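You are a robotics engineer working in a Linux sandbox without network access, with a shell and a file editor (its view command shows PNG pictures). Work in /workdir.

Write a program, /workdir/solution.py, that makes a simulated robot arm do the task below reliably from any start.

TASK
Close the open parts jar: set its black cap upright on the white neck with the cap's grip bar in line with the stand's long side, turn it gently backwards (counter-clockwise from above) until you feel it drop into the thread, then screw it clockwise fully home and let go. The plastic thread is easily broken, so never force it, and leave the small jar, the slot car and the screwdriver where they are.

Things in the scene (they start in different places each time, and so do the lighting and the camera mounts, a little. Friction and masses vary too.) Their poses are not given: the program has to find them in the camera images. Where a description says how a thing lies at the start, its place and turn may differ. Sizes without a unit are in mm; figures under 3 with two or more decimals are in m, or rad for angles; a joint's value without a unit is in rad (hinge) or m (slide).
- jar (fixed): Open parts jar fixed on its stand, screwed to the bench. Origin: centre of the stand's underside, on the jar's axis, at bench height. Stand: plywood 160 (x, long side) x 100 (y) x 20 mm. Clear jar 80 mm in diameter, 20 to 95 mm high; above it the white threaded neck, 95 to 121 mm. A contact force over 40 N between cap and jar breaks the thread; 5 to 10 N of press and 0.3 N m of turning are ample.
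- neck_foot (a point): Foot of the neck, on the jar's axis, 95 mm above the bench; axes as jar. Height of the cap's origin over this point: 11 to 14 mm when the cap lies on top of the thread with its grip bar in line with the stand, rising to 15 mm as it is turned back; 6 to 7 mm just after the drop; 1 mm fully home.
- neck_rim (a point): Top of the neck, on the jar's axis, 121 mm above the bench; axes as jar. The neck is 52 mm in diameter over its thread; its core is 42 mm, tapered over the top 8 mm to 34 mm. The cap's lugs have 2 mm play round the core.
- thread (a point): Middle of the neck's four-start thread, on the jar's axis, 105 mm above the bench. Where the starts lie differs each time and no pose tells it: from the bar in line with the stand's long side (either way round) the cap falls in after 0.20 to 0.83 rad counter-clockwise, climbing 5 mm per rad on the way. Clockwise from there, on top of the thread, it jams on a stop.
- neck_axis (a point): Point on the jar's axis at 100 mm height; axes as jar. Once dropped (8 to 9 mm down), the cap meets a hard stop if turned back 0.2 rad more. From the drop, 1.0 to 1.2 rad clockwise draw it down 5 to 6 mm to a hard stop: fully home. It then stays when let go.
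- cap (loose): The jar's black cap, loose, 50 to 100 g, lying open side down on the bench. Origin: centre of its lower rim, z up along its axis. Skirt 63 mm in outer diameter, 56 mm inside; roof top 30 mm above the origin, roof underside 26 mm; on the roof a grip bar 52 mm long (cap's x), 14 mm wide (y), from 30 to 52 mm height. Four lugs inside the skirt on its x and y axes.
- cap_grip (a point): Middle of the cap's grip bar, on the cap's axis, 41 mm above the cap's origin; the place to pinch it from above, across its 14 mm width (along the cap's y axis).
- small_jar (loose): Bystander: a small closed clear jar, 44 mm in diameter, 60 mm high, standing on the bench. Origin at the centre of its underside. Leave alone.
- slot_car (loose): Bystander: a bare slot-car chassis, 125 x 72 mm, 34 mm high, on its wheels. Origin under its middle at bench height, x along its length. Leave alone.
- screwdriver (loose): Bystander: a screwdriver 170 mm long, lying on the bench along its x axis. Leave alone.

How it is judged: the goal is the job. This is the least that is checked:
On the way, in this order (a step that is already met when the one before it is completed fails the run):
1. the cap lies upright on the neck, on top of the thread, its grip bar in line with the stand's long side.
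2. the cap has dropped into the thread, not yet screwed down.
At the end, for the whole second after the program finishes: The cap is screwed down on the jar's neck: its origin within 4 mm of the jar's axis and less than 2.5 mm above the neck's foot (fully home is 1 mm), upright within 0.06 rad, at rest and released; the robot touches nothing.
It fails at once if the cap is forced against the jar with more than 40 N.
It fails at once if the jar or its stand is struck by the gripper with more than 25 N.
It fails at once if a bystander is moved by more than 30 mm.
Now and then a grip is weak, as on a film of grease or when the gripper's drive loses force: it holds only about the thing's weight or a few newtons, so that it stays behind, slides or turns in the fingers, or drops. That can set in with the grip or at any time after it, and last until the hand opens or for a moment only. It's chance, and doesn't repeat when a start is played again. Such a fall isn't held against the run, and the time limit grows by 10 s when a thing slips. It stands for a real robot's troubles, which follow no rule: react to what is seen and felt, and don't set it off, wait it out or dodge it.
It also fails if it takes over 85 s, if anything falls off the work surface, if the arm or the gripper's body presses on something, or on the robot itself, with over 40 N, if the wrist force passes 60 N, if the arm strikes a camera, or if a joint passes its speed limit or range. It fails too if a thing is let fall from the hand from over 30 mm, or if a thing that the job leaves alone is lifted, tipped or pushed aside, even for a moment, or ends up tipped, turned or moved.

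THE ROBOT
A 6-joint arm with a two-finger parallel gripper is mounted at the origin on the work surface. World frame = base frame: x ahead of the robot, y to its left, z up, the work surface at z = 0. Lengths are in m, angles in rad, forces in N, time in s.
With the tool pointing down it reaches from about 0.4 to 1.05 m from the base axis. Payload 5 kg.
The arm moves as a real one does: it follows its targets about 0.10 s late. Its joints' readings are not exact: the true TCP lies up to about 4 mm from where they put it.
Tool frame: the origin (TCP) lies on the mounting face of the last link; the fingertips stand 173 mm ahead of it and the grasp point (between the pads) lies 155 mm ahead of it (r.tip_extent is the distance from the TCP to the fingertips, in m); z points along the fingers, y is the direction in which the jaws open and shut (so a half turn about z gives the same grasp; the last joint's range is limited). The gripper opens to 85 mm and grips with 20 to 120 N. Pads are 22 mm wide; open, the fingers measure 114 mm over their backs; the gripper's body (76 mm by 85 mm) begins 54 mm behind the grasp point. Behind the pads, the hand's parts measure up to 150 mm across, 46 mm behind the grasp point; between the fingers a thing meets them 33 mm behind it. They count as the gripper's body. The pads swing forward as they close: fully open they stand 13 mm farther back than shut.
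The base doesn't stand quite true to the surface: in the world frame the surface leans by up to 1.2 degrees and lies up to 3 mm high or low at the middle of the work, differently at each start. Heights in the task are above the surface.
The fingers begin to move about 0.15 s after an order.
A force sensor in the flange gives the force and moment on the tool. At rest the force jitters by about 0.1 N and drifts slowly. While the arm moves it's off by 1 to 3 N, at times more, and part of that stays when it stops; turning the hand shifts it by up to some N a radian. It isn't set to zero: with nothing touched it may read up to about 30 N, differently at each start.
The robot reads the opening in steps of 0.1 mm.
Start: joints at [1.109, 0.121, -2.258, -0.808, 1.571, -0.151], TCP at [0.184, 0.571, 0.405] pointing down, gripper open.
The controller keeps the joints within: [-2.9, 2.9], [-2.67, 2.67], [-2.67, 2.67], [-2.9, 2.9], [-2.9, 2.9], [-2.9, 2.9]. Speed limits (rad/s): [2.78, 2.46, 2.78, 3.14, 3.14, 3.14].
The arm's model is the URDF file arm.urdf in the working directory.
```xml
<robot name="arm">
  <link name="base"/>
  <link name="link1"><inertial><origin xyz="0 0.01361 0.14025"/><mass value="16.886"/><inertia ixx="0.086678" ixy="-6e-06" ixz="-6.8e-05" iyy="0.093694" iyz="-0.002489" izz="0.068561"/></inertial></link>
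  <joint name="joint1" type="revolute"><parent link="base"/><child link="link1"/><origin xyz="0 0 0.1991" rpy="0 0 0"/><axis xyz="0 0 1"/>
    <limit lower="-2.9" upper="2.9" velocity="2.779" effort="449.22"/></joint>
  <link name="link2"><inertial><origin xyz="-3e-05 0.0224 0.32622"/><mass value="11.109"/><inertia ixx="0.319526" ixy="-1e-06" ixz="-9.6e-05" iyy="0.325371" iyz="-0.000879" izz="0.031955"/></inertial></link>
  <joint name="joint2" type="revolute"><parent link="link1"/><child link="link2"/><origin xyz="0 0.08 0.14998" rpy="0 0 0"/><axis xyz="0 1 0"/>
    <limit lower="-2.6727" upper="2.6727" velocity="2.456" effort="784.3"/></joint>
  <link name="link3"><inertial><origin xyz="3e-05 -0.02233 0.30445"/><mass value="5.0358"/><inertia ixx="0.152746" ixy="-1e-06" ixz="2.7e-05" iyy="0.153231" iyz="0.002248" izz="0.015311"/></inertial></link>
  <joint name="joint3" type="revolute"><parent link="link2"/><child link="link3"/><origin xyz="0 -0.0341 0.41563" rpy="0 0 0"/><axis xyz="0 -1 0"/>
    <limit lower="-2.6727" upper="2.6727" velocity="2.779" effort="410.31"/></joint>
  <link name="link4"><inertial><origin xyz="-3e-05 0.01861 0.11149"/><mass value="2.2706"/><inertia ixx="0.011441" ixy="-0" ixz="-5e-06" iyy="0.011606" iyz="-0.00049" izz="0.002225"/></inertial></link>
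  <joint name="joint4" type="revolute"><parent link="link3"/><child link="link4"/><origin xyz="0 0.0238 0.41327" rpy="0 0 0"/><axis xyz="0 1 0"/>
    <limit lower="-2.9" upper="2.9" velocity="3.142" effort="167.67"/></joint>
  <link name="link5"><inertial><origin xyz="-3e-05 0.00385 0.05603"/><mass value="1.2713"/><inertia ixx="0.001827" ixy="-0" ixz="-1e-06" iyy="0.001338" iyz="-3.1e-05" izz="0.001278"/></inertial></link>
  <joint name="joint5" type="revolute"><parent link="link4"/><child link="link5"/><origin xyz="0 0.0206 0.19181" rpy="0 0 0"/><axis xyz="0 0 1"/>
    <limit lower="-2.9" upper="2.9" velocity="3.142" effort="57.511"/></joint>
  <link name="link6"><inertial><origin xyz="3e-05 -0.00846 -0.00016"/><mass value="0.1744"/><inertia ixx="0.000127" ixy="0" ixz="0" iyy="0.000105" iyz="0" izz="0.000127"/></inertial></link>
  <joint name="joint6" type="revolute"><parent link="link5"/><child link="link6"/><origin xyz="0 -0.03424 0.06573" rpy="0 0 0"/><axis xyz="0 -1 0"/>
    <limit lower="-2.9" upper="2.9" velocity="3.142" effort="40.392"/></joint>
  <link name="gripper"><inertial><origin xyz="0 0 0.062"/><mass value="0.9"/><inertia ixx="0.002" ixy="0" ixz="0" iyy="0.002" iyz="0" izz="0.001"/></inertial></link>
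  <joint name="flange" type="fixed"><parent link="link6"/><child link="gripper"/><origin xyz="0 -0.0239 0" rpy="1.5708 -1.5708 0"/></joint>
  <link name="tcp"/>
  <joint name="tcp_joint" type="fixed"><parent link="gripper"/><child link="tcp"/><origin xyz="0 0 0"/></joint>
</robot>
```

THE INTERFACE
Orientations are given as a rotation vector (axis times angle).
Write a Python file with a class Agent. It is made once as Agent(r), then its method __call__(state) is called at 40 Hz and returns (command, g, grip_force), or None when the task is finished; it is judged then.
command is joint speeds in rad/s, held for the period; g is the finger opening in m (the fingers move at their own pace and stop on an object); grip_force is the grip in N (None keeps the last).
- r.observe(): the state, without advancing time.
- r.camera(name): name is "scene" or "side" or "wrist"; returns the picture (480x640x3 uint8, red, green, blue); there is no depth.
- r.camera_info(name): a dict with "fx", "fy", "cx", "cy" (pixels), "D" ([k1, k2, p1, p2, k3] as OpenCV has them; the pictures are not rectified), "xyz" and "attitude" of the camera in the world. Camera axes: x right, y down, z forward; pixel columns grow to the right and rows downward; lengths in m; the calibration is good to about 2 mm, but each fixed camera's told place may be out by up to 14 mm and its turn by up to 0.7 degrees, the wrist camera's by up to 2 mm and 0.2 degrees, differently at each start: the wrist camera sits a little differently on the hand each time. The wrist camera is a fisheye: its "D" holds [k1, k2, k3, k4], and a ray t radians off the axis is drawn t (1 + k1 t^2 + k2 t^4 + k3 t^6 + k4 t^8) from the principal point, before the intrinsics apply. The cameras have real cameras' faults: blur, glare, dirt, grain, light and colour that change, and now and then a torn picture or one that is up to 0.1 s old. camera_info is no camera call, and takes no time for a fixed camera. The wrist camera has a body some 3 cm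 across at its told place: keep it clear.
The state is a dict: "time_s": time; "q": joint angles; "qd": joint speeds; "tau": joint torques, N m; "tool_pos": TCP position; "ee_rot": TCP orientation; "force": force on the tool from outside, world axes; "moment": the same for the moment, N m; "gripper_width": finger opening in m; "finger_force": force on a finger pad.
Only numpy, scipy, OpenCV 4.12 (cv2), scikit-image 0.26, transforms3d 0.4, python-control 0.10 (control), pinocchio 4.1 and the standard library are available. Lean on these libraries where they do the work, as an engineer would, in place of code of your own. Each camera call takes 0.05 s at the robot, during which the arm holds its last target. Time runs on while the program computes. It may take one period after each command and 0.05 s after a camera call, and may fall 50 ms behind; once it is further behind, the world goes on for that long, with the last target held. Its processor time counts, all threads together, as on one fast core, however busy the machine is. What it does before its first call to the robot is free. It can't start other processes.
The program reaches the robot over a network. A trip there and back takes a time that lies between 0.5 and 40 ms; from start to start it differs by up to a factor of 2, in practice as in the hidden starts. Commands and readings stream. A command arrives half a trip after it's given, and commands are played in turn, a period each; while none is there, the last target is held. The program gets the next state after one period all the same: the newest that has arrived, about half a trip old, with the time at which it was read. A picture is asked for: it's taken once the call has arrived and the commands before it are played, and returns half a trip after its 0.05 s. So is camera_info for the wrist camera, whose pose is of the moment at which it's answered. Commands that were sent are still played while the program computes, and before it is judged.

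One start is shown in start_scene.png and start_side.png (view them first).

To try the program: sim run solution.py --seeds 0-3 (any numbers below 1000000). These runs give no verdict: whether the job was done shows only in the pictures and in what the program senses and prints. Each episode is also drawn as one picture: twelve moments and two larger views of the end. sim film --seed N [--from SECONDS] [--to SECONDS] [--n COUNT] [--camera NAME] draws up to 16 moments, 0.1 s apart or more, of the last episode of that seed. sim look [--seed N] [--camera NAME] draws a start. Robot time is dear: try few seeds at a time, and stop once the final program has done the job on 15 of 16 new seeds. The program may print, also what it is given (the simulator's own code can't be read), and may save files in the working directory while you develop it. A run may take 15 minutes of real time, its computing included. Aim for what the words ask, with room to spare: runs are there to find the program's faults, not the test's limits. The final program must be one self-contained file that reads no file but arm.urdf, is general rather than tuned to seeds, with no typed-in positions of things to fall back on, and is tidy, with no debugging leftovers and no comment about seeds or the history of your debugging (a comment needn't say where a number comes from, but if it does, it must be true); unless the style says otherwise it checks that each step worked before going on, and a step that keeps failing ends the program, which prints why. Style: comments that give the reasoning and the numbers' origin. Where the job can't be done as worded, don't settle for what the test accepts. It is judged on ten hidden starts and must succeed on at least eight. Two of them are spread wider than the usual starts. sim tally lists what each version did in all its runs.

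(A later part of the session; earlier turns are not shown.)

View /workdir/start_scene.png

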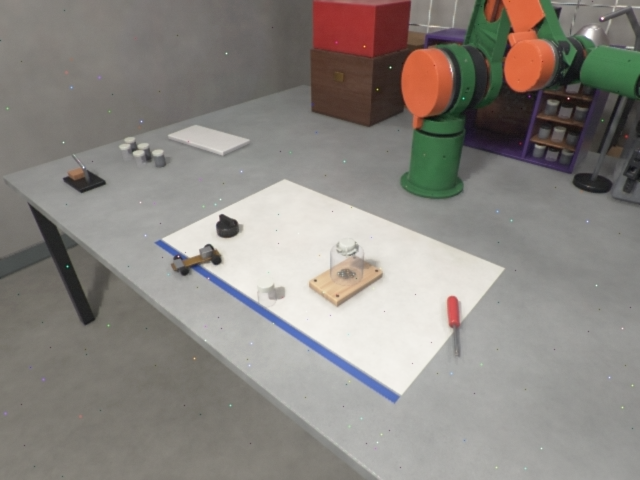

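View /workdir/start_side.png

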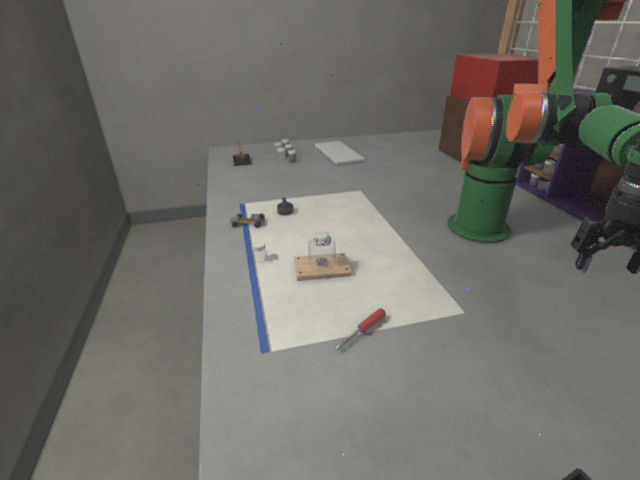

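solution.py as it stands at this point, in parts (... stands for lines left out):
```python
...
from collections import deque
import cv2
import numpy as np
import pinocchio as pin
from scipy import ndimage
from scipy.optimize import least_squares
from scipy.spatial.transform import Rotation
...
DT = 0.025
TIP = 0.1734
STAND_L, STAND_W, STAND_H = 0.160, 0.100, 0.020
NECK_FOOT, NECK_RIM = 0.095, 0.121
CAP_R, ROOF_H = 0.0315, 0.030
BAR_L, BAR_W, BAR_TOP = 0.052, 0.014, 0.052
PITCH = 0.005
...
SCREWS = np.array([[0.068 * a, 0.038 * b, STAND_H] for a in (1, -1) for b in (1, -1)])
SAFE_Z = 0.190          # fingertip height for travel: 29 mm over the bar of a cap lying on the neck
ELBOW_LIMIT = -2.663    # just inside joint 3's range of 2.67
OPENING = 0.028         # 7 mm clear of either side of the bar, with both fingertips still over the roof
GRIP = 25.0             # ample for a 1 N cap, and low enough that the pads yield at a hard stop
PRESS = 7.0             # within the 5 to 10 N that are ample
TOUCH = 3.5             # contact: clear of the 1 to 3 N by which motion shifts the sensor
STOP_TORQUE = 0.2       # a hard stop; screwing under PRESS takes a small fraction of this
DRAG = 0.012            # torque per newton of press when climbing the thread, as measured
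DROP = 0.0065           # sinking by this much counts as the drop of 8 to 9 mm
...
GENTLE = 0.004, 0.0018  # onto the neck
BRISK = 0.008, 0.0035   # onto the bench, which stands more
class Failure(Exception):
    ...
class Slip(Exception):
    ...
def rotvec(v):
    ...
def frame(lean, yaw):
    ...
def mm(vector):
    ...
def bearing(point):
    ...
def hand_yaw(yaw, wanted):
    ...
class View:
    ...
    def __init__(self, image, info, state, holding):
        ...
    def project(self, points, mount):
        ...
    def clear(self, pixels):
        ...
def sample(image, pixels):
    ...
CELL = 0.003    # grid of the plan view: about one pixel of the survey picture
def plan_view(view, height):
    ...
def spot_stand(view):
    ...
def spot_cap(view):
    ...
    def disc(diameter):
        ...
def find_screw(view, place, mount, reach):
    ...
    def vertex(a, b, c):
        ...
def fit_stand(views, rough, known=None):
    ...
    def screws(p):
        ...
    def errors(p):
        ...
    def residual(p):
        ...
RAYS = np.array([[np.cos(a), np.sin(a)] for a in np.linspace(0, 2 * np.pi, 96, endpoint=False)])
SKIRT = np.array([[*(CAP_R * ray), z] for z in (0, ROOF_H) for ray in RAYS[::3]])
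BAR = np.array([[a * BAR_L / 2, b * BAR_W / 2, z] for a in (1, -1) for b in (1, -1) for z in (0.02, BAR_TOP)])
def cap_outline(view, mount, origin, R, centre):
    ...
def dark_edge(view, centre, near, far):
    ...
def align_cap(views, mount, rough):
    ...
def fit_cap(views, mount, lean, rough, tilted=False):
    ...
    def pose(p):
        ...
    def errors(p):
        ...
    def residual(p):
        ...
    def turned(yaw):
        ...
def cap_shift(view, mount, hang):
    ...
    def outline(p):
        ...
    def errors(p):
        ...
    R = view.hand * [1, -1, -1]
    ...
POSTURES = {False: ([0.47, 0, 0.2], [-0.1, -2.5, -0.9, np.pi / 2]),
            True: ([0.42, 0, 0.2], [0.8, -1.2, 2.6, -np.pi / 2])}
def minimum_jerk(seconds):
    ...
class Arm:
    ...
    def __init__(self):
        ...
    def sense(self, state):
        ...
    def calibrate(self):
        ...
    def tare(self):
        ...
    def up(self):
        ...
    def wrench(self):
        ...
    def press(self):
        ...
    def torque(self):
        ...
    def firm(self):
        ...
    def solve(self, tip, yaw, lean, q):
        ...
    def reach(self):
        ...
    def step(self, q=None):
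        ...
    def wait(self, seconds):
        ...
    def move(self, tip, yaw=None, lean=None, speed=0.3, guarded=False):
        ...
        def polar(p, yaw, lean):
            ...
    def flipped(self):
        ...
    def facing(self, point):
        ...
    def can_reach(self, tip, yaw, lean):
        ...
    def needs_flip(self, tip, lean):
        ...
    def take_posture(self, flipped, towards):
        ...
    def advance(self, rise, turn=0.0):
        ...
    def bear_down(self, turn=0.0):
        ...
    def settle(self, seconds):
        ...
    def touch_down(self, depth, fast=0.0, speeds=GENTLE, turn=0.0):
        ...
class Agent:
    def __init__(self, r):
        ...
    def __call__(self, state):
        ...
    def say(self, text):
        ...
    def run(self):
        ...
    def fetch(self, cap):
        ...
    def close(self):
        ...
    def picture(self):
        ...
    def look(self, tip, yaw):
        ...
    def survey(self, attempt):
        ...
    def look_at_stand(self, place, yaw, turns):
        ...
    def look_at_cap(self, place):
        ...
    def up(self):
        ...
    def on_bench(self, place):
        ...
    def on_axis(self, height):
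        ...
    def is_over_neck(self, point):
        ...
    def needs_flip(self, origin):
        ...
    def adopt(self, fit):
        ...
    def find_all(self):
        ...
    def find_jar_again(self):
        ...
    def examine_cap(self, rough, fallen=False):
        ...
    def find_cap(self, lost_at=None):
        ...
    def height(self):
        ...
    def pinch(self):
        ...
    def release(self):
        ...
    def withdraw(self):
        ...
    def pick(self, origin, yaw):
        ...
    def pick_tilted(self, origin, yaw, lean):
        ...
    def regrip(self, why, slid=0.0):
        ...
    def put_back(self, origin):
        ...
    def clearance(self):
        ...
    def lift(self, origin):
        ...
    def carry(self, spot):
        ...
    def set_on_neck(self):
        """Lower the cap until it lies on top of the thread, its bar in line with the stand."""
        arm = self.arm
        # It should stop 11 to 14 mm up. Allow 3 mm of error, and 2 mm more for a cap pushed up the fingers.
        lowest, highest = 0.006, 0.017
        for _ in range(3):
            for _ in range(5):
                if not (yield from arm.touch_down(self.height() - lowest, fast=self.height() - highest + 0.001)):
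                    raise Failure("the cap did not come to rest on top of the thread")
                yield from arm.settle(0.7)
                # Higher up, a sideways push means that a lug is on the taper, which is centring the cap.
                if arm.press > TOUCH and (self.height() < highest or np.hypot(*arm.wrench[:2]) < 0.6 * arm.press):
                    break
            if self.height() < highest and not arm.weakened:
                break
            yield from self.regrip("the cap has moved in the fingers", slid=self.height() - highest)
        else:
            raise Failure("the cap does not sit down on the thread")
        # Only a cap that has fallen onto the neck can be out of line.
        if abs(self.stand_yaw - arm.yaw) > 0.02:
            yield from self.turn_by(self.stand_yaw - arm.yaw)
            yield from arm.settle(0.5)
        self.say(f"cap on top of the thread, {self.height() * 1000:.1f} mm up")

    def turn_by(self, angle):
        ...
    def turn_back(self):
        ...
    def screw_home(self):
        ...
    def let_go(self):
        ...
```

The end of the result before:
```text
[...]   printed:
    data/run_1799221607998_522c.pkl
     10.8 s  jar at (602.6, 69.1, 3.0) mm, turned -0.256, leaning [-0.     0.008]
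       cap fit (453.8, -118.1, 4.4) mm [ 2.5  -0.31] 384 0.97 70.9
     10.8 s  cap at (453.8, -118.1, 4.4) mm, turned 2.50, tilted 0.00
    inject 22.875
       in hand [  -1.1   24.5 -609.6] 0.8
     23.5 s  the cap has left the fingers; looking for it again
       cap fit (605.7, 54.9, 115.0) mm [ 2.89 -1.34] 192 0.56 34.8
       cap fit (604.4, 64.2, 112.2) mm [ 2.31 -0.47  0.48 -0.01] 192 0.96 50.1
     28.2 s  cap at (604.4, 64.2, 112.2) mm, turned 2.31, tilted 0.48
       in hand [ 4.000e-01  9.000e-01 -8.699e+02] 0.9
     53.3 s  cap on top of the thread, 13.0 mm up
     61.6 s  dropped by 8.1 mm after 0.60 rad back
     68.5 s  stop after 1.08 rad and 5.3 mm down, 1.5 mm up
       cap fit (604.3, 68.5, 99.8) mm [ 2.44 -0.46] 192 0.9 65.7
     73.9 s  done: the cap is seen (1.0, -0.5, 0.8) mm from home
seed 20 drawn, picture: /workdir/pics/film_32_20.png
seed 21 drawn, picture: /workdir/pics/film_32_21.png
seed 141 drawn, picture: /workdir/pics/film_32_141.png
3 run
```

```bash
cd /workdir; sed -i '/print("   cap fit"/d; /print("   in hand"/d' solution.py
python - <<'EOF'
s=open('solution.py').read()
a='''        # It should stop 11 to 14 mm up. Allow 3 mm of error, and 2 mm more for a cap pushed up the fingers.
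        lowest, highest = 0.006, 0.017'''
assert a in s
s=s.replace(a,'''        # It should stop 11 to 14 mm up. Allow 3 mm of error, and 4 mm more for a cap pushed up the fingers.
        lowest, highest = 0.004, 0.017''')
open('solution.py','w').write(s)
EOF
awk 'length>120' solution.py; wc -l solution.py; sed -n 1,430p solution.py
```

```bash
cd /workdir; sed -n '431,$p' solution.py
```

```text
966 solution.py
"""Close the parts jar: set the cap on the neck, turn it back until it drops in, screw it home.

Everything is found with the wrist camera, so the arm's own position error largely cancels.
On the neck the arm works by feel, at speeds low enough that its lag cannot build up a large force.
Units are m, rad, N and s.
"""
from collections import deque

import cv2
import numpy as np
import pinocchio as pin
from scipy import ndimage
from scipy.optimize import least_squares
from scipy.spatial.transform import Rotation

cv2.setNumThreads(1)

# From the task description.
DT = 0.025
TIP = 0.1734
STAND_L, STAND_W, STAND_H = 0.160, 0.100, 0.020
NECK_FOOT, NECK_RIM = 0.095, 0.121
CAP_R, ROOF_H = 0.0315, 0.030
BAR_L, BAR_W, BAR_TOP = 0.052, 0.014, 0.052
PITCH = 0.005

# The stand's four screws, in its own frame: 12 mm in from its edges, as measured in wrist pictures.
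SCREWS = np.array([[0.068 * a, 0.038 * b, STAND_H] for a in (1, -1) for b in (1, -1)])

SAFE_Z = 0.190          # fingertip height for travel: 29 mm over the bar of a cap lying on the neck
ELBOW_LIMIT = -2.663    # just inside joint 3's range of 2.67
OPENING = 0.028         # 7 mm clear of either side of the bar, with both fingertips still over the roof
GRIP = 25.0             # ample for a 1 N cap, and low enough that the pads yield at a hard stop
PRESS = 7.0             # within the 5 to 10 N that are ample
TOUCH = 3.5             # contact: clear of the 1 to 3 N by which motion shifts the sensor
STOP_TORQUE = 0.2       # a hard stop; screwing under PRESS takes a small fraction of this
DRAG = 0.012            # torque per newton of press when climbing the thread, as measured
DROP = 0.0065           # sinking by this much counts as the drop of 8 to 9 mm
# In contact the force was measured to rise by about 25 N per mm of the target's advance, and the arm
# stops about 0.17 s after a contact begins: a touch costs some 4 N for each mm/s of approach.
# Speeds going down: where no contact is expected, and where one is.
GENTLE = 0.004, 0.0018  # onto the neck
BRISK = 0.008, 0.0035   # onto the bench, which stands more


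class Failure(Exception):
    """A step did not work, and the program cannot go on."""


class Slip(Exception):
    """The cap is not, or not properly, in the fingers: it has to be found and picked again."""


def rotvec(v):
    return Rotation.from_rotvec(v).as_matrix()


def frame(lean, yaw):
    """Axes of an upright thing turned by `yaw` on a bench that leans by `lean` about x and y."""
    return rotvec([lean[0], lean[1], 0.0]) @ rotvec([0.0, 0.0, yaw])


def mm(vector):
    return "(" + ", ".join(f"{1000 * x:.1f}" for x in vector) + ") mm"


def bearing(point):
    return np.arctan2(point[1], point[0])


def hand_yaw(yaw, wanted):
    """Of the two turns of the hand that fit a bar lying at `yaw`, the one nearer `wanted`."""
    return wanted + (yaw - wanted + np.pi / 2) % np.pi - np.pi / 2


# ---------------------------------------------------------------------------------------------- seeing

class View:
    """One wrist picture, with the camera's told pose."""

    def __init__(self, image, info, state, holding):
        self.image = image
        self.grey = image.astype(np.float32).mean(axis=2)
        self.K = np.array([[info["fx"], 0, info["cx"]], [0, info["fy"], info["cy"]], [0, 0, 1]])
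        self.D = np.asarray(info["D"], float)
        self.pos, self.R = np.asarray(info["xyz"]), rotvec(info["attitude"])
        self.hand = rotvec(state["ee_rot"])
        self.tip = state["tool_pos"] + self.hand[:, 2] * TIP
        # The hand's foremost point in the picture: the held cap's rim, or else the pads' front corners.
        front = np.array([CAP_R, 0.0, ROOF_H] if holding else [0.011, 0.0, 0.0]) + [0.003, 0.0, 0.003]
        self.hand_pixel = self.project(self.tip + self.hand @ front, np.zeros(6))

    def project(self, points, mount):
        """Pixels of world points; `mount` is the camera's shift and turn on the hand, in tool axes."""
        R = rotvec(self.hand @ mount[3:]) @ self.R
        local = (np.reshape(points, (-1, 3)) - self.pos - self.hand @ mount[:3]) @ R
        rays = local[:, :2] / np.maximum(local[:, 2:], 1e-3)
        return cv2.fisheye.distortPoints(rays[None], self.K, self.D).reshape(np.shape(points)[:-1] + (2,))

    def clear(self, pixels):
        """Which pixels lie inside the picture and are not hidden by the hand."""
        u, v = pixels[..., 0], pixels[..., 1]
        # The hand fills a wedge that widens downwards from its foremost point, as measured in pictures.
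        hidden = (v > self.hand_pixel[1]) & (abs(u - self.hand_pixel[0]) < 45 + 1.6 * (v - self.hand_pixel[1]))
        return (u > 40) & (u < 600) & (v > 8) & (v < 340) & ~hidden


def sample(image, pixels):
    return cv2.remap(image, pixels.astype(np.float32), None, cv2.INTER_LINEAR, borderMode=cv2.BORDER_REPLICATE)


CELL = 0.003    # grid of the plan view: about one pixel of the survey picture


def plan_view(view, height):
    """The bench ahead of the robot redrawn as from straight above: picture, valid cells, their places."""
    x, y = np.meshgrid(np.arange(0.22, 0.94, CELL), np.arange(-0.58, 0.58, CELL))
    points = np.dstack([x, y, np.full_like(x, height)])
    pixels = view.project(points, np.zeros(6))
    # The median removes hot pixels; the offset keeps ratios of dark values tame.
    picture = sample(cv2.medianBlur(view.image, 3), pixels).astype(np.float32) + 5
    return picture, view.clear(pixels), points


def spot_stand(view):
    """Rough (x, y, yaw) of the stand: the best wood-coloured rectangle of its size. None if there is none."""
    picture, valid, points = plan_view(view, STAND_H)
    warmth = np.log((picture[..., 0] + picture[..., 1]) / 2 / picture[..., 2])
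    warmth = np.maximum(warmth - np.median(warmth[valid]), 0) * valid
    # Saturate at the level that half a stand's area reaches, so that small vivid things count for no more.
    level = np.sort(warmth, axis=None)[-int(0.5 * STAND_L * STAND_W / CELL ** 2)]
    wood = np.minimum(warmth / max(level, 0.02), 1).astype(np.float32)
    x, y = np.meshgrid(*[np.arange(-38, 39) * CELL] * 2)
    best, pose = 0.25, None     # the stand scores 0.5 or more; a perfect rectangle would score 1
    for yaw in np.arange(-np.pi / 2, np.pi / 2, 0.05):
        c, s = np.cos(yaw), np.sin(yaw)
        outside = np.maximum(abs(c * x + s * y) - STAND_L / 2, abs(c * y - s * x) - STAND_W / 2)
        # Only a band inside the edge counts, since the jar pales the middle.
        inner, outer = (outside < 0) & (outside > -0.02), (outside > 0) & (outside < 0.015)
        score = cv2.filter2D(wood, -1, (inner / inner.sum() - outer / outer.sum()).astype(np.float32))
        cell = np.unravel_index(np.argmax(score), score.shape)
        if score[cell] > best:
            best, pose = score[cell], np.array([*points[cell][:2], yaw])
    return pose


def spot_cap(view):
    """Rough (x, y) of the cap: a dark patch that holds a 42 mm disc but no 100 mm one. None if there is none."""
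    def disc(diameter):
        return cv2.getStructuringElement(cv2.MORPH_ELLIPSE, (int(diameter / CELL) | 1,) * 2)

    picture, valid, points = plan_view(view, 0.8 * ROOF_H)
    grey = picture.mean(axis=2)
    grey[~valid] = np.median(grey[valid])
    darkness = 1 - cv2.dilate(grey, disc(0.042)) / cv2.morphologyEx(grey, cv2.MORPH_CLOSE, disc(0.100))
    # Near the border there is no telling whether a dark patch is small or goes on.
    inner = (slice(int(0.08 / CELL), -int(0.08 / CELL)),) * 2
    score, points = cv2.GaussianBlur(darkness, (0, 0), 1.0)[inner], points[inner]
    cell = np.unravel_index(np.argmax(score), score.shape)
    return points[cell][:2] if score[cell] > 0.2 else None


def find_screw(view, place, mount, reach):
    """Pixel of the dark 8 mm screw head within `reach` of the world point `place`, or None."""
    step, half = 0.0005, 18
    n = int(reach / step)
    x, y = np.meshgrid(*[np.arange(-n - half, n + half + 1) * step] * 2)
    pixels = view.project(place + np.dstack([x, y, 0 * x]), mount)
    if not view.clear(pixels[half:-half, half:-half]).all():
        return None
    patch = np.log(sample(view.image[..., 1].astype(np.float32), pixels) + 5)
    r = np.hypot(*np.meshgrid(*[np.arange(-half, half + 1) * step] * 2))
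    head, ring = np.clip((0.0052 - r) / 0.002, 0, 1), np.clip(1.5 - abs(r - 0.007) / 0.001, 0, 1)
    score = cv2.matchTemplate(patch, (ring / ring.sum() - head / head.sum()).astype(np.float32), cv2.TM_CCORR)
    i, j = np.unravel_index(np.argmax(score), score.shape)
    if score[i, j] < 0.08 or not (0 < i < 2 * n and 0 < j < 2 * n):
        return None

    def vertex(a, b, c):
        return 0.5 * (a - c) / (a - 2 * b + c)

    shift = [j - n + vertex(*score[i, j - 1:j + 2]), i - n + vertex(*score[i - 1:i + 2, j]), 0]
    return view.project(place + np.array(shift) * step, mount)


def fit_stand(views, rough, known=None):
    """The stand's origin and yaw, the bench's lean and the camera's mounting error; None if they don't fit.

    The white neck shows poorly, so the stand's screws are used. Seen with the hand at different
    turns, they also tell where the camera really sits relative to the axis the hand turns about.
    `known` is the lean and mounting error from an earlier fit, if there is one.
    """
    def screws(p):
        return p[:3] + SCREWS @ frame(p[4:6], p[3]).T

    def errors(p):
        places = screws(p)
        return np.concatenate([view.project(places[k], p[6:]) - pixels for view, k, pixels in seen])

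    def residual(p):
        return np.r_[errors(p).ravel() / 0.2, (p - start) / spread]     # screws are found to 0.2 pixels

    if known is None:
        # Priors after the stated tolerances; the last is wider as it takes up joint 6's reading error too.
        start, spread = np.zeros(8), np.r_[0.012, 0.012, 0.002, 0.002, 0.001, 0.003, 0.003, 0.008]
    else:
        start, spread = np.concatenate(known), np.r_[0.003, 0.003, [0.0002] * 3, [0.001] * 3]
    start, spread = np.r_[rough[:2], 0, rough[2], start], np.r_[1, 1, 0.005, 1, spread]
    p = start
    for reach in (0.008, 0.003):
        seen = []
        for view in views:
            found = {k: find_screw(view, place, p[6:], reach) for k, place in enumerate(screws(p))}
            found = {k: pixel for k, pixel in found.items() if pixel is not None}
            if found:
                seen.append((view, list(found), np.array(list(found.values()))))
        if not seen:
            return None
        p = least_squares(residual, p, loss="soft_l1", x_scale=0.001, max_nfev=15).x
        p = least_squares(residual, p, loss="cauchy", f_scale=2.5, x_scale=0.001, max_nfev=15).x
    # Ask for twice as many agreeing coordinates as there are unknowns.
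    if np.sum(np.linalg.norm(errors(p), axis=1) < 0.6) < (12 if known is None else 6):
        return None
    return p[:3], p[3], p[4:6], p[6:]


# The cap as two convex solids, each given by points on its edges, and the rays its outline is sought on.
RAYS = np.array([[np.cos(a), np.sin(a)] for a in np.linspace(0, 2 * np.pi, 96, endpoint=False)])
SKIRT = np.array([[*(CAP_R * ray), z] for z in (0, ROOF_H) for ray in RAYS[::3]])
BAR = np.array([[a * BAR_L / 2, b * BAR_W / 2, z] for a in (1, -1) for b in (1, -1) for z in (0.02, BAR_TOP)])


def cap_outline(view, mount, origin, R, centre):
    """How far, in pixels, the modelled cap's outline lies from the pixel `centre` along each ray."""
    pixels = view.project(origin + np.vstack([SKIRT, BAR]) @ R.T, mount) - centre
    reach = []
    for solid in (pixels[:len(SKIRT)], pixels[len(SKIRT):]):
        hull = solid[cv2.convexHull(solid.astype(np.float32), returnPoints=False)[:, 0]]
        normals = (np.roll(hull, -1, axis=0) - hull) @ [[0, -1], [1, 0]]
        closing = RAYS @ normals.T
        crossing = (normals * hull).sum(axis=1) / np.where(abs(closing) < 1e-9, 1e-9, closing)
        leave = np.where(closing > 0, crossing, np.inf).min(axis=1)
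        enter = np.where(closing < 0, crossing, -np.inf).max(axis=1)
        reach.append(np.where(leave > enter, leave, 0))
    return np.maximum(*reach)


def dark_edge(view, centre, near, far):
    """Along each ray, where between `near` and `far` the black cap ends; and which rays can be used."""
    radii = np.arange(0, far.max() + 4, 0.25)
    # The square root favours the cap's own edge over the edge of its shadow.
    profile = np.sqrt(sample(view.grey, centre + RAYS[:, None] * radii[None, :, None]))
    slope = ndimage.gaussian_filter1d(profile, 3, axis=1, order=1)
    # A glint on the cap is as steep as its edge, but doesn't stay bright over the next few pixels.
    lasting = np.roll(ndimage.uniform_filter1d(profile, 12, axis=1), -8, axis=1) - np.roll(profile, 6, axis=1)
    strength = np.maximum(slope, 0) * np.maximum(lasting, 0)
    strength[(radii < near[:, None]) | (radii > far[:, None])] = 0
    usable = view.clear(centre + RAYS * far[:, None]) & (strength.max(axis=1) > 0)
    return radii[np.argmax(strength, axis=1)], usable


def align_cap(views, mount, rough):
    """The place within 30 mm of `rough` where the skirt's whole outline best parts dark from light."""
    x, y = np.meshgrid(*[np.arange(-0.030, 0.031, 0.002)] * 2)
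    shifts = np.c_[x.ravel(), y.ravel(), 0 * x.ravel()]
    score = np.zeros(len(shifts))
    for view in views:
        centre = view.project(rough + [0, 0, ROOF_H], mount)
        outline = np.min([cap_outline(view, mount, rough, frame((0, 0), yaw), centre) for yaw in (0, 1, 2)], axis=0)
        centres = view.project(rough + [0, 0, ROOF_H] + shifts, mount)[:, None]
        inside, outside = (centres + RAYS * (outline + margin)[:, None] for margin in (-2.5, 2.0))
        contrast = np.log((sample(view.grey, outside) + 10) / (sample(view.grey, inside) + 10))
        score += np.mean(np.tanh(2 * contrast) * view.clear(outside), axis=1)
    return rough + shifts[np.argmax(score)]


def fit_cap(views, mount, lean, rough, tilted=False):
    """Origin, yaw and tilt of the cap near `rough`, from its outline in slanting views; None if it doesn't fit.

    The bar is black on black, but from aslant it sticks out of the skirt's outline.
    The cap is taken to stand upright on a bench of the given lean, unless it may be `tilted`.
    """
    def pose(p):
        R = frame(lean + p[5:] if tilted else lean, p[3])
        return p[:3] - R[:, 2] * ROOF_H, R

    def errors(p):
        origin, R = pose(p)
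        return np.concatenate([(cap_outline(view, mount, origin, R, centre) + p[4] - edge)[usable]
                               for view, centre, edge, usable in seen])

    def residual(p):
        return np.r_[errors(p), (p[2] - roof[2]) / (0.02 if tilted else 0.001), p[4]]

    def turned(yaw):
        return np.r_[p[:3], yaw, p[4:]]

    # The unknowns: the roof's middle, the yaw, the pixels by which blur shifts an edge, and any tilt.
    roof = align_cap(views, mount, rough) + [0, 0, ROOF_H]
    p = np.r_[roof, np.zeros(4 if tilted else 2)]
    scale = [0.001, 0.001, 0.001, 0.05, 1, 0.05, 0.05][:len(p)]
    yaws = np.linspace(0, np.pi, 32, endpoint=False)
    for slack in (0.012, 0.008, 0.004) if tilted else (0.006, 0.004):   # how far off the edge is sought
        seen = []
        for view in views:
            centre = view.project(p[:3], mount)
            if view.clear(centre):
                margin = slack * view.K[0, 0] / np.linalg.norm(p[:3] - view.pos)
                outlines = [cap_outline(view, mount, *pose(turned(yaw)), centre) for yaw in yaws[::4]]
                near, far = np.min(outlines, axis=0) - margin, np.max(outlines, axis=0) + margin
                seen.append((view, centre, *dark_edge(view, centre, near, far)))
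        if sum(usable.sum() for *_, usable in seen) < len(RAYS):
            return None
        p = least_squares(residual, p, loss="soft_l1", f_scale=0.5, x_scale=scale, max_nfev=8).x
        misfits = np.array([np.log1p(errors(turned(yaw)) ** 2).sum() for yaw in yaws])
        p = least_squares(residual, turned(yaws[np.argmin(misfits)]), loss="cauchy", f_scale=0.6,
                          x_scale=scale, max_nfev=8).x
    # Most of the outline must fit, and clearly better than with the bar turned far enough to foul the fingers.
    agreeing = np.mean(abs(errors(p)) < 1)
    lead = misfits[abs(hand_yaw(yaws - p[3], 0.0)) > 0.35].min() - misfits.min()
    if agreeing < (0.8 if tilted else 0.7) or lead < 8:
        return None
    return pose(p)[0], p[3], p[5:] if tilted else np.zeros(2)


def cap_shift(view, mount, hang):
    """How far the held cap has slid along its bar and down out of the fingers; None if it doesn't fit."""
    def outline(p):
        return cap_outline(view, mount, view.tip + view.hand @ [p[0], 0, hang + p[1]], R, centre)

    def errors(p):
        # The outline is blurred inwards by about 0.4 pixels; p[2] takes up a sideways error of the picture.
        return (outline(p) - 0.4 + p[2] * RAYS[:, 0] - edge)[usable]

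    R = view.hand * [1, -1, -1]
    centre = view.project(view.tip + view.hand @ [0.005, 0, 0.008], mount)
    p = np.zeros(3)
    for inwards, outwards in ((9, 16), (3, 3)):
        edge, _ = dark_edge(view, centre, outline(p) - inwards, outline(p) + outwards)
        usable = RAYS[:, 1] < 0.35      # the fingers hide the rest
        p = least_squares(errors, p, loss="soft_l1", f_scale=0.5, x_scale=[0.001, 0.001, 1]).x
    return p[:2] if np.mean(abs(errors(p)) < 1.2) > 0.6 else None


# ---------------------------------------------------------------------------------------------- moving

# The wrist has two postures. Usually link 4 points away from the base, and the hand gets no closer
# than about 0.46 m. Flipped, it points back at the base: the hand reaches closer in, and out to 0.52 m.
# For each: where the hand is when they are changed (radius, 0, height), and a guess at joints 2 to 5.
POSTURES = {False: ([0.47, 0, 0.2], [-0.1, -2.5, -0.9, np.pi / 2]),
            True: ([0.42, 0, 0.2], [0.8, -1.2, 2.6, -np.pi / 2])}


def minimum_jerk(seconds):
    """The share of a move that is done after each of its periods."""
    u = np.linspace(0, 1, int(seconds / DT) + 1)[1:]
    return u ** 3 * (10 - 15 * u + 6 * u * u)


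class Arm:
    """Motion and force sensing. Methods that take time are generators of commands, one per period.

    The hand points down, along -`up`; its goal is `target` (the point between the shut fingertips),
    `yaw` and `lean`.
    """

    def __init__(self):
        self.model = pin.buildModelFromUrdf("arm.urdf")
        self.data = self.model.createData()
        self.tcp = self.model.getFrameId("tcp")
        self.q = None
        self.lean = np.zeros(2)
        self.opening = OPENING
        self.holding = False
        self.weakened = False       # the grip has been weak at some time since it was taken
        self.history, self.zero = [], np.zeros((3, 6))
        self.readings, self.bias = deque([np.zeros(6)], maxlen=10), np.zeros(6)

    def sense(self, state):
        self.state = state
        hand = rotvec(state["ee_rot"])
        self.tip = state["tool_pos"] + hand[:, 2] * TIP
        if self.q is None:
            self.q, self.target, self.yaw = state["q"].copy(), self.tip, bearing(hand[:, 0])
        harmonics, raw = np.r_[1.0, hand[:2, 0]], np.r_[state["force"], state["moment"]]
        self.history.append(np.r_[harmonics, raw])
        self.readings.append(raw - harmonics @ self.zero)

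    def calibrate(self):
        """Fit the sensor's zero as a + b cos(yaw) + c sin(yaw) to `history`, which must be free of contact.

        Turning the hand shifts the zero by more than the torque of a hard stop, so one tare won't do.
        """
        data = np.array(self.history)
        self.zero = np.linalg.lstsq(data[:, :3], data[:, 3:], rcond=None)[0]

    def tare(self):
        yield from self.wait(0.4)
        self.bias = np.mean(self.readings, axis=0)

    @property
    def up(self):
        return frame(self.lean, 0.0)[:, 2]

    @property
    def wrench(self):
        """Force and moment on the hand; `press` and `torque` are their parts along the hand's axis."""
        return np.mean(list(self.readings)[-2:], axis=0) - self.bias

    @property
    def press(self):
        return self.wrench[:3] @ self.up

    @property
    def torque(self):
        return self.wrench[3:] @ self.up

    @property
    def firm(self):
        """The pads press, and lie flat on the bar: a bar that turns between them prises them apart."""
        return self.state["finger_force"] > 0.5 * GRIP and abs(self.state["gripper_width"] - BAR_W) < 0.0015

    def solve(self, tip, yaw, lean, q):
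        """Inverse kinematics by Newton's method, starting from `q`."""
        R = frame(lean, yaw) * [1, -1, -1]
        goal = pin.SE3(R, tip - R[:, 2] * TIP)
        for _ in range(10):
            J = pin.computeFrameJacobian(self.model, self.data, q, self.tcp, pin.LOCAL)
            pin.framesForwardKinematics(self.model, self.data, q)
            error = pin.log6(self.data.oMf[self.tcp].actInv(goal)).vector
```

```text
            q = q + np.linalg.solve(J, error)
            if np.linalg.norm(error) < 1e-4:
                break
        return q

    def reach(self):
        """Joints for the goal, or for a point farther out if the elbow can't fold so far."""
        tip = self.target.copy()
        q = self.solve(tip, self.yaw, self.lean, self.q)
        # The limit is neared with a time constant of 0.2 s, since a sudden stop would overshoot it.
        floor = self.q[2] + (ELBOW_LIMIT - self.q[2]) * DT / 0.2
        for _ in range(8):
            if q[2] >= floor - 1e-5:
                break
            # Folded, the arm lengthens by about a link's length (0.42 m) per radian of the elbow.
            tip[:2] *= 1 + 0.42 * (floor - q[2]) / np.hypot(*tip[:2])
            q = self.solve(tip, self.yaw, self.lean, q)
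        return q

    def step(self, q=None):
        """One period towards the joints `q`, or else towards the goal."""
        speed = ((self.reach() if q is None else q) - self.q) / DT
        speed /= max(1.0, abs(speed).max() / 2.1)       # the lowest joint speed limit is 2.46 rad/s
        self.q = self.q + speed * DT
        yield speed, self.opening, GRIP
        if self.holding:
            self.weakened |= not self.firm
            # A move in joint space is finished first: halfway, the hand is nowhere near its goal.
            if self.state["gripper_width"] < BAR_W - 0.004 and q is None:
                raise Slip("the cap has left the fingers")

    def wait(self, seconds):
        for _ in range(round(seconds / DT)):
            yield from self.step()

    def move(self, tip, yaw=None, lean=None, speed=0.3, guarded=False):
        """A minimum-jerk move, in polar coordinates so that it goes round the base; True if completed.

        A guarded move breaks off at a weak grip or, going down, at a contact.
        The shoulder rings at 1.7 Hz, so all but the tiniest moves take over a second.
        """
        def polar(p, yaw, lean):
            return np.r_[np.hypot(p[0], p[1]), bearing(p), p[2], yaw, lean]

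        a = polar(self.target, self.yaw, self.lean)
        b = polar(tip, self.yaw if yaw is None else yaw, self.lean if lean is None else lean)
        wrist_turn = abs((b[1] - a[1]) - (b[3] - a[3]))
        way = np.linalg.norm(tip - self.target)
        seconds = max(way / speed, wrist_turn / 1.05, 1.05 if way > 0.004 else 0.6)
        for u in minimum_jerk(seconds):
            c = a + (b - a) * u
            self.target = np.array([c[0] * np.cos(c[1]), c[0] * np.sin(c[1]), c[2]])
            self.yaw, self.lean = c[3], c[4:]
            yield from self.step()
            if guarded and self.press > 10 and b[2] < a[2]:
                self.target = self.tip
                return False
            if guarded and self.holding and not self.firm:
                return False
        return True

    @property
    def flipped(self):
        return bool(self.q[4] < 0)

    def facing(self, point):
        """The hand's yaw at `point` that has joint 6 near the middle of its range."""
        return bearing(point) + np.pi * self.flipped

    def can_reach(self, tip, yaw, lean):
        """Whether the hand can take this pose in the present posture."""
        q = self.solve(tip, yaw, lean, self.q)
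        return q[2] > ELBOW_LIMIT and np.all(abs(q) < 2.87)

    def needs_flip(self, tip, lean):
        """Whether `tip` is too close to the base for the elbow's range with the wrist in its usual posture."""
        guess = np.r_[bearing(tip), POSTURES[False][1], 0.0]
        return bool(self.solve(tip, bearing(tip), lean, guess)[2] < ELBOW_LIMIT)

    def take_posture(self, flipped, towards):
        """Change, if need be, to the given posture of the wrist, high up at the bearing of `towards`."""
        if flipped == self.flipped:
            return
        axes = frame((0, 0), bearing(towards))
        yield from self.move(axes @ POSTURES[self.flipped][0], self.facing(towards))
        place, guess = POSTURES[flipped]
        self.target, self.yaw = axes @ place, bearing(towards) + np.pi * flipped
        start, end = self.q, self.solve(self.target, self.yaw, self.lean, np.r_[self.q[0], guess, self.q[5]])
        for u in minimum_jerk(3.6):     # joint 4 turns by 3.6 rad, at up to 1.9 rad/s
            # Link 4 swings underneath: the shoulder leans back meanwhile, which keeps the hand high.
            yield from self.step(start + (end - start) * u + np.sin(np.pi * u) * np.array([0, -0.5, 0, 0.5, 0, 0]))

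    def advance(self, rise, turn=0.0):
        """One period at the given speeds along and about the axis, giving way to sideways force."""
        side = self.wrench[:3] - self.up * self.press
        size = np.linalg.norm(side)
        # Sensor error (2 N) and friction under the press are no sign of being off centre.
        excess = max(size - 2.0 - 0.3 * abs(self.press), 0.0)
        slide = side / max(size, 1e-6) * min(0.0004 * excess, 0.003)
        self.target = self.target + (self.up * rise + slide) * DT
        self.yaw += turn * DT
        yield from self.step()

    def bear_down(self, turn=0.0):
        """One period of turning while keeping PRESS on the thread.

        The pitch is fed forward. With 25 N/mm of stiffness the gain gives a loop of 2.5 rad/s, slow
        enough for the lag. The turning eases off from 9 N and stops at 13 N, while a climb goes on:
        on reversing, the joints take about 0.5 mm to get through their friction.
        """
        eased = turn * np.clip((13 - abs(self.press)) / 4, 0, 1)
        rise = PITCH * max(turn, eased) + np.clip(0.0001 * (self.press - PRESS), -0.002, 0.003)
        yield from self.advance(rise, eased)

    def settle(self, seconds):
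        for _ in range(round(seconds / DT)):
            yield from self.bear_down()

    def touch_down(self, depth, fast=0.0, speeds=GENTLE, turn=0.0):
        """Go down by at most `depth` until something carries the hand; True if it does.

        The first `fast` of the way is made at the first speed, the rest at the second. Meanwhile the hand
        turns slowly counter-clockwise by up to `turn`, if nothing resists.
        """
        start, last_yaw, speed = self.tip, self.yaw + turn, 0.0
        while (gone := (start - self.tip) @ self.up) < depth:
            if self.press > TOUCH:
                return True
            # A soft start, or the shoulder hangs in its friction and then lurches.
            speed = min(speeds[0] if gone < fast else speeds[1], speed + 1.5 * speeds[0] * DT)
            yield from self.advance(-speed, 0.05 if self.yaw < last_yaw and self.torque > -0.1 else 0.0)
        return False


# --------------------------------------------------------------------------------------------- the job

class Agent:
    def __init__(self, r):
        self.r = r
        self.arm = Arm()
        self.regrips = 0
        self.hang_at_roof = ROOF_H
        self.plan = self.run()

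    def __call__(self, state):
        self.arm.sense(state)
        return next(self.plan, None)

    def say(self, text):
        print(f"{self.arm.state['time_s']:5.1f} s  {text}")

    def run(self):
        try:
            yield from self.fetch((yield from self.find_all()))
            yield from self.close()
            yield from self.let_go()
        except (Failure, Slip) as why:
            self.say(f"stopped: {why}")
            # Leave nothing pressed; a cap that is still held stays in the fingers.
            self.arm.holding = False
            yield from self.arm.move(self.arm.tip)

    def fetch(self, cap):
        """Get the cap onto the top of the thread, finding it again whenever it is lost."""
        spot = cap[0]       # where the cap can be put back
        for _ in range(4):
            try:
                origin, yaw, tilt = cap
                self.say(f"cap at {mm(origin)}, turned {yaw:.2f}, tilted {np.hypot(*tilt):.2f}")
                if tilt.any():
                    yield from self.pick_tilted(origin, yaw, self.lean + tilt)
                    yield from self.carry(spot)
                elif self.is_over_neck(origin):
                    yield from self.pick(origin, yaw)
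                else:
                    spot = origin
                    yield from self.pick(origin, yaw)
                    yield from self.lift(origin)
                    yield from self.carry(spot)
                return (yield from self.set_on_neck())
            except Slip as why:
                self.say(f"{why}; looking for it again")
                lost_at = self.arm.tip
                yield from self.withdraw()
                cap = yield from self.find_cap(lost_at)
        raise Failure("the cap keeps slipping")

    def close(self):
        """Turn back to the drop and screw home; if the cap binds, back off and see where it really is."""
        dropped = False
        for _ in range(3):
            if not dropped:
                yield from self.turn_back()
            start = self.arm.yaw
            if (yield from self.screw_home()):
                return
            yield from self.turn_by(start - self.arm.yaw)
            yield from self.regrip("the cap bound before it was home")
            dropped = self.height() < 0.009     # 6 to 7 mm in the thread, 11 mm or more on top of it
        raise Failure("the cap binds in the thread")

    # ---- finding things

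    def picture(self):
        # The arm arrives about 0.15 s late and a picture may be 0.1 s old.
        yield from self.arm.wait(0.35)
        return View(self.r.camera("wrist"), self.r.camera_info("wrist"), self.r.observe(), self.arm.holding)

    def look(self, tip, yaw):
        yield from self.arm.move(tip, yaw)
        return (yield from self.picture())

    def survey(self, attempt):
        """A picture of the whole work area; each further attempt is from another side, against glare."""
        side = (0.0, -0.3, 0.3)[attempt]
        tip = frame((0, 0), side) @ [0.44, 0.0, 0.27]
        yield from self.arm.take_posture(False, tip)
        return (yield from self.look(tip, side))

    def look_at_stand(self, place, yaw, turns):
        """Pictures from over the stand with the hand at several turns from `yaw`, 40 mm back for a clear view."""
        views = []
        for turn in turns:
            tip = np.r_[place, SAFE_Z] - 0.04 * frame((0, 0), yaw + turn)[:, 0]
            views.append((yield from self.look(tip, yaw + turn)))
        return views

    def look_at_cap(self, place):
        """Two pictures from opposite sides, 30 degrees or more aslant, the hand turned a little towards the cap."""
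        yaw, views = self.arm.facing(place), []
        across = frame((0, 0), yaw)[:, 1]
        nearer = np.copysign(1, (self.arm.target[:2] - place) @ across[:2])
        for side in (nearer, -nearer):
            views.append((yield from self.look(np.r_[place, SAFE_Z] + 0.2 * side * across, yaw - 0.25 * side)))
        return views

    @property
    def up(self):
        return frame(self.lean, 0.0)[:, 2]

    def on_bench(self, place):
        return np.r_[place, self.base[2] - self.up[:2] @ (place - self.base[:2]) / self.up[2]]

    def on_axis(self, height):
        """The point on the jar's axis `height` over the neck's foot."""
        return self.base + self.up * (NECK_FOOT + height)

    def is_over_neck(self, point):
        return np.hypot(*(point - self.base)[:2]) < 0.025

    def needs_flip(self, origin):
        """Whether a cap at `origin` is to be handled with the wrist flipped."""
        if self.is_over_neck(origin):
            return self.jar_needs_flip
        return self.arm.needs_flip(origin + self.up * (BAR_TOP - 0.007), self.lean)

    def adopt(self, fit):
        """Take over a fit of the stand, and calibrate the force sensor on the turns made for it."""
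        self.base, yaw, self.lean, self.mount = fit
        self.stand_yaw = hand_yaw(yaw, self.arm.facing(self.base))
        self.fitted_flipped = self.arm.flipped
        self.arm.calibrate()
        self.say(f"jar at {mm(self.base)}, turned {yaw:.3f}, leaning {np.round(self.lean, 3)}")

    def find_all(self):
        """Locate the jar, and return the cap's pose."""
        for attempt in range(3):
            views = [(yield from self.survey(attempt))]
            stand, place = spot_stand(views[0]), spot_cap(views[0])
            if stand is None or place is None:
                continue
            # This sweep covers every turn of the hand that the screwing will need.
            views += yield from self.look_at_stand(stand[:2], hand_yaw(stand[2], bearing(stand)), (1.3, 0.0, -1.3))
            views += yield from self.look_at_cap(place)
            if fit := fit_stand(views, stand):
                break
        else:
            raise Failure("the jar's stand and the cap were not both found")
        self.adopt(fit)
        self.jar_needs_flip = self.arm.needs_flip(self.on_axis(ROOF_H), self.lean)
        cap = fit_cap(views[2:], self.mount, self.lean, self.on_bench(place))
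        if cap and self.needs_flip(cap[0]):
            cap = yield from self.examine_cap(cap[0])
        return cap or (yield from self.find_cap())

    def find_jar_again(self):
        """In the other posture the joints' reading errors add up differently, by several millimetres."""
        self.arm.history.clear()
        yaw, views = hand_yaw(self.stand_yaw, self.arm.facing(self.base)), []
        for turns in ((1.1, -1.1, 0.0), (0.6, -0.6)):
            views += yield from self.look_at_stand(self.base[:2], yaw, turns)
            if fit := fit_stand(views, np.r_[self.base[:2], yaw], (self.lean, self.mount)):
                return self.adopt(fit)
        raise Failure("the jar's stand was not found again")

    def examine_cap(self, rough, fallen=False):
        """The pose of the cap near `rough`, measured in the posture it will be picked in; or None."""
        yield from self.arm.take_posture(self.needs_flip(rough), rough)
        views = yield from self.look_at_cap(rough[:2])
        cap = fit_cap(views, self.mount, self.lean, rough)
        if cap is None and fallen:      # it may be perched on the neck or on the stand's edge
            cap = fit_cap(views, self.mount, self.lean, rough, tilted=True)
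        return cap

    def find_cap(self, lost_at=None):
        """The cap's pose: on the neck if it was lost near the neck and fell there, or else on the bench."""
        fallen = lost_at is not None
        if fallen and np.hypot(*(lost_at - self.base)[:2]) < 0.05:
            cap = yield from self.examine_cap(self.on_axis(0.0125), fallen)
            if cap and self.is_over_neck(cap[0]):
                return cap
        for attempt in range(3):
            place = spot_cap((yield from self.survey(attempt)))
            if place is not None and (cap := (yield from self.examine_cap(self.on_bench(place), fallen))):
                return cap
        raise Failure("no cap was found lying with its bar up")

    # ---- holding the cap
    # `hang` is how far the held cap's origin lies under the tip; `hang_at_roof` is the same with the
    # open fingers touching the roof.

    def height(self):
        """Height of the held cap's origin over the neck's foot."""
        return (self.arm.tip - self.base) @ self.up - NECK_FOOT - self.hang

    def pinch(self):
        """With the open fingers touching the roof, shut them just over it; returns the tip at the touch.

        With the fingertips so close to the roof, the cap can't be pushed far up into a weak grip.
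        """
        arm = self.arm
        roof = arm.tip
        # The pads swing forward by under a millimetre as they shut from OPENING.
        yield from arm.move(arm.target + arm.up * ((roof - arm.target) @ arm.up + 0.001))
        arm.opening = 0.0
        for _ in range(round(0.55 / DT)):
            yield from arm.advance(0.0)
        arm.holding, arm.weakened = True, False
        return roof

    def release(self):
        self.arm.holding, self.arm.opening = False, OPENING
        yield from self.arm.wait(0.5)
        if self.arm.state["gripper_width"] < OPENING - 0.005:
            raise Failure("the fingers did not open")

    def withdraw(self):
        """Open, and rise straight up to the height for travel."""
        yield from self.release()
        yield from self.arm.move(np.r_[self.arm.target[:2], max(self.arm.target[2], SAFE_Z)], speed=0.15)

    def pick(self, origin, yaw):
        arm = self.arm
        on_neck = self.is_over_neck(origin)
        yaw = hand_yaw(yaw, self.stand_yaw if on_neck else arm.facing(origin))
        # The knuckles, about 135 by 40 mm, come down lower than the neck (26 mm in radius).
        x, y, _ = (self.base - origin) @ frame((0, 0), yaw)
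        if not on_neck and np.hypot(x, max(abs(y) - 0.047, 0)) < 0.048:
            raise Failure("the cap lies too close to the jar for the hand")
        yield from arm.move(np.r_[origin[:2], SAFE_Z], yaw, self.lean)
        if not (yield from arm.move(origin + self.up * (BAR_TOP + 0.004), speed=0.09, guarded=True)):
            raise Slip("the hand met something over the cap")
        # Past the bar slowly enough that landing on it would do no harm, and on until the roof is felt.
        yield from arm.tare()
        way = (arm.tip - origin) @ self.up - ROOF_H
        touched = yield from arm.touch_down(way + 0.008, fast=way - 0.003, speeds=GENTLE if on_neck else BRISK)
        if not touched or (arm.tip - origin) @ self.up > ROOF_H + 0.006:
            raise Slip("the cap's roof is not where it was seen")
        roof = yield from self.pinch()
        # Measured from the cap's origin as the camera has it, so that the camera's height error cancels.
        self.hang_at_roof, self.hang = (roof - origin) @ self.up, (arm.tip - origin) @ self.up
        if not arm.firm:
            yield from self.regrip("the grip is weak")

    def pick_tilted(self, origin, yaw, lean):
        """Pick a cap that fell and came to rest aslant, along its own axis, and bring it upright."""
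        arm, axis = self.arm, frame(lean, 0.0)[:, 2]
        yaw = hand_yaw(yaw, arm.facing(origin))
        start = origin + axis * max(BAR_TOP + 0.03, (SAFE_Z - origin[2]) / axis[2])
        if np.hypot(*lean) > 0.7 or not all(arm.can_reach(tip, yaw, lean) for tip in (start, origin + axis * ROOF_H)):
            raise Failure("the cap lies tilted in a way the hand can't match")
        yield from arm.move(start, yaw, lean, speed=0.1)
        yield from arm.move(origin + axis * (BAR_TOP + 0.004), speed=0.09)
        yield from arm.tare()
        # Stop short of the roof, for a touch might topple the cap.
        way = (arm.tip - origin) @ axis - ROOF_H - 0.001
        if (yield from arm.touch_down(way, fast=way)) and (arm.tip - origin) @ axis > ROOF_H + 0.006:
            raise Slip("the cap's roof is not where it was seen")
        yield from self.pinch()
        self.hang = (arm.tip - origin) @ axis
        while (arm.tip - origin) @ axis < self.hang + 0.010:    # slowly, since a lug may be caught
            yield from arm.advance(GENTLE[0])
            if arm.press < -10:
                raise Failure("the cap is caught fast")
        yield from arm.move(origin + axis * (self.hang + 0.04), speed=0.05)
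        yield from arm.move(np.r_[arm.target[:2], SAFE_Z], lean=self.lean, speed=0.11)

    def regrip(self, why, slid=0.0):
        """Let the supported cap settle and take hold of it afresh, which also measures its height afresh."""
        self.say(f"{why}; gripping afresh")
        while self.regrips < 6:
            self.regrips += 1
            yield from self.release()
            if not (yield from self.arm.touch_down(BAR_TOP - ROOF_H + 0.010, fast=slid)):
                raise Slip("the cap's roof is no longer under the fingers")
            roof = yield from self.pinch()
            self.hang, slid = self.hang_at_roof + (self.arm.tip - roof) @ self.up, 0.0
            if self.arm.firm:
                return
        raise Failure("the grip keeps failing")

    def put_back(self, origin):
        """Set a badly held cap down where it came from; returns how far it had slid down the fingers."""
        arm = self.arm
        slack = BAR_TOP - ROOF_H        # the most it can have slid
        if (arm.target - origin) @ self.up > self.hang + slack:
            yield from arm.move(origin + self.up * (self.hang + slack), speed=0.12)
        yield from arm.touch_down(slack + 0.005, fast=slack - 0.002, speeds=BRISK)
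        return (arm.tip - origin) @ self.up - self.hang

    @property
    def clearance(self):
        """The tip's offset from the bench that clears the rim even if the cap slides down by its bar's height."""
        return self.up * (NECK_RIM + self.hang + 0.025)

    def lift(self, origin):
        while not (yield from self.arm.move(origin + self.clearance, speed=0.11, guarded=True)):
            yield from self.regrip("the grip weakened in the lift", (yield from self.put_back(origin)))

    def carry(self, spot):
        """Bring the cap over the neck, see there how it sits in the fingers, and lower it to the rim."""
        arm = self.arm
        yield from arm.take_posture(self.jar_needs_flip, self.base)
        if arm.flipped != self.fitted_flipped:
            yield from self.find_jar_again()
        yield from arm.move(self.base + self.clearance, self.stand_yaw, self.lean, speed=0.18)
        for _ in range(2):      # a picture may be torn
            if (shift := cap_shift((yield from self.picture()), self.mount, self.hang)) is not None:
                break
        if shift is not None and abs(shift[0]) > 0.004:
            # Too far aside to leave it to the neck's taper.
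            yield from arm.take_posture(self.needs_flip(spot), spot)
            yield from arm.move(spot + self.clearance, speed=0.18)
            yield from self.put_back(spot)
            raise Slip("the cap hung askew in the fingers")
        if shift is not None:       # or else the whole way down is felt slowly
            slid = shift[1] if shift[1] > 0.005 else 0.0    # the picture gives it to about 3 mm
            yield from arm.move(self.on_axis(NECK_RIM - NECK_FOOT + self.hang + slid), speed=0.025, guarded=True)
        yield from arm.tare()

    # ---- on the neck

    def set_on_neck(self):
        """Lower the cap until it lies on top of the thread, its bar in line with the stand."""
        arm = self.arm
        # It should stop 11 to 14 mm up. Allow 3 mm of error, and 4 mm more for a cap pushed up the fingers.
        lowest, highest = 0.004, 0.017
        for _ in range(3):
            for _ in range(5):
                if not (yield from arm.touch_down(self.height() - lowest, fast=self.height() - highest + 0.001)):
                    raise Failure("the cap did not come to rest on top of the thread")
                yield from arm.settle(0.7)
                # Higher up, a sideways push means that a lug is on the taper, which is centring the cap.
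                if arm.press > TOUCH and (self.height() < highest or np.hypot(*arm.wrench[:2]) < 0.6 * arm.press):
                    break
            if self.height() < highest and not arm.weakened:
                break
            yield from self.regrip("the cap has moved in the fingers", slid=self.height() - highest)
        else:
            raise Failure("the cap does not sit down on the thread")
        # Only a cap that has fallen onto the neck can be out of line.
        if abs(self.stand_yaw - arm.yaw) > 0.02:
            yield from self.turn_by(self.stand_yaw - arm.yaw)
            yield from arm.settle(0.5)
        self.say(f"cap on top of the thread, {self.height() * 1000:.1f} mm up")

    def turn_by(self, angle):
        """Turn the pressed cap by `angle`, or up to a stop."""
        arm, sense = self.arm, np.sign(angle)
        goal = arm.yaw + angle
        while (goal - arm.yaw) * sense > 0 and -arm.torque * sense < STOP_TORQUE + DRAG * arm.press:
            yield from arm.bear_down(0.12 * sense)

    def turn_back(self):
        """Turn counter-clockwise under a light press until the support vanishes, and follow the cap down."""
        arm = self.arm
        top, turn = self.height(), 0.0
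        while self.height() > top - DROP:
            if arm.weakened:
                yield from self.regrip("the grip has weakened")
            elif arm.press < TOUCH - 0.7:
                # The lugs rub down the thread's ends unless they turn on, by half the 0.2 rad of room.
                if not (yield from arm.touch_down(0.013, fast=self.height() - top + 0.0055, turn=0.09)):
                    raise Failure("the cap sank without meeting the thread")
            elif -arm.torque > STOP_TORQUE - 0.05 + DRAG * arm.press:
                # The stop beyond the drop: the cap may have dropped unfelt, sliding in the fingers.
                yield from self.turn_by(-0.08)
                yield from self.regrip("the cap has met a stop")
            elif arm.yaw - self.stand_yaw > 1.15:   # the drop comes by 0.83 rad, the stop 0.2 rad later
                raise Failure("the cap did not drop into the thread")
            else:
                turn = min(turn + 0.15 * DT, 0.14)      # a soft start gives the arm time to begin climbing
                yield from arm.bear_down(turn)
                top = max(top, self.height())
                continue
            turn = 0.0
        yield from arm.settle(0.6)
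        self.say(f"dropped by {(top - self.height()) * 1000:.1f} mm after {arm.yaw - self.stand_yaw:.2f} rad back")

    def screw_home(self):
        """Turn clockwise to a hard stop; True if it is home, which lies 1.0 to 1.2 rad on and 5 to 6 mm down."""
        arm = self.arm
        start, level = arm.yaw, self.height()
        while arm.torque < STOP_TORQUE or arm.weakened:
            if arm.weakened:
                yield from self.regrip("the grip has weakened")
            if start - arm.yaw > 1.6:
                raise Failure("the cap turns without coming to a stop")
            # Slowly wherever a stop may come, so that the lag adds only about 0.1 N m:
            # at the thread's mouth and near home.
            yield from arm.bear_down(-0.25 if 0.12 < start - arm.yaw < 0.95 else -0.07)
        turned, sunk = start - arm.yaw, level - self.height()
        self.say(f"stop after {turned:.2f} rad and {sunk * 1000:.1f} mm down, {self.height() * 1000:.1f} mm up")
        return turned > 0.9 and sunk > 0.003 and self.height() < 0.006

    def let_go(self):
        """Open, rise, and see that the cap has stayed home."""
        yield from self.arm.settle(0.3)
        yield from self.withdraw()
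        if self.arm.state["time_s"] > 79:       # the look takes 4 s, and 85 s is all that is certain
            return self.say("done: the cap was felt home; no time is left to look at it")
        home = self.on_axis(0.001)
        cap = yield from self.examine_cap(home)
        if cap is None or np.linalg.norm(cap[0] - home) > 0.004:
            raise Failure("the cap was felt home, but the camera does not confirm it")
        self.say(f"done: the cap is seen {mm(cap[0] - home)} from home")
```

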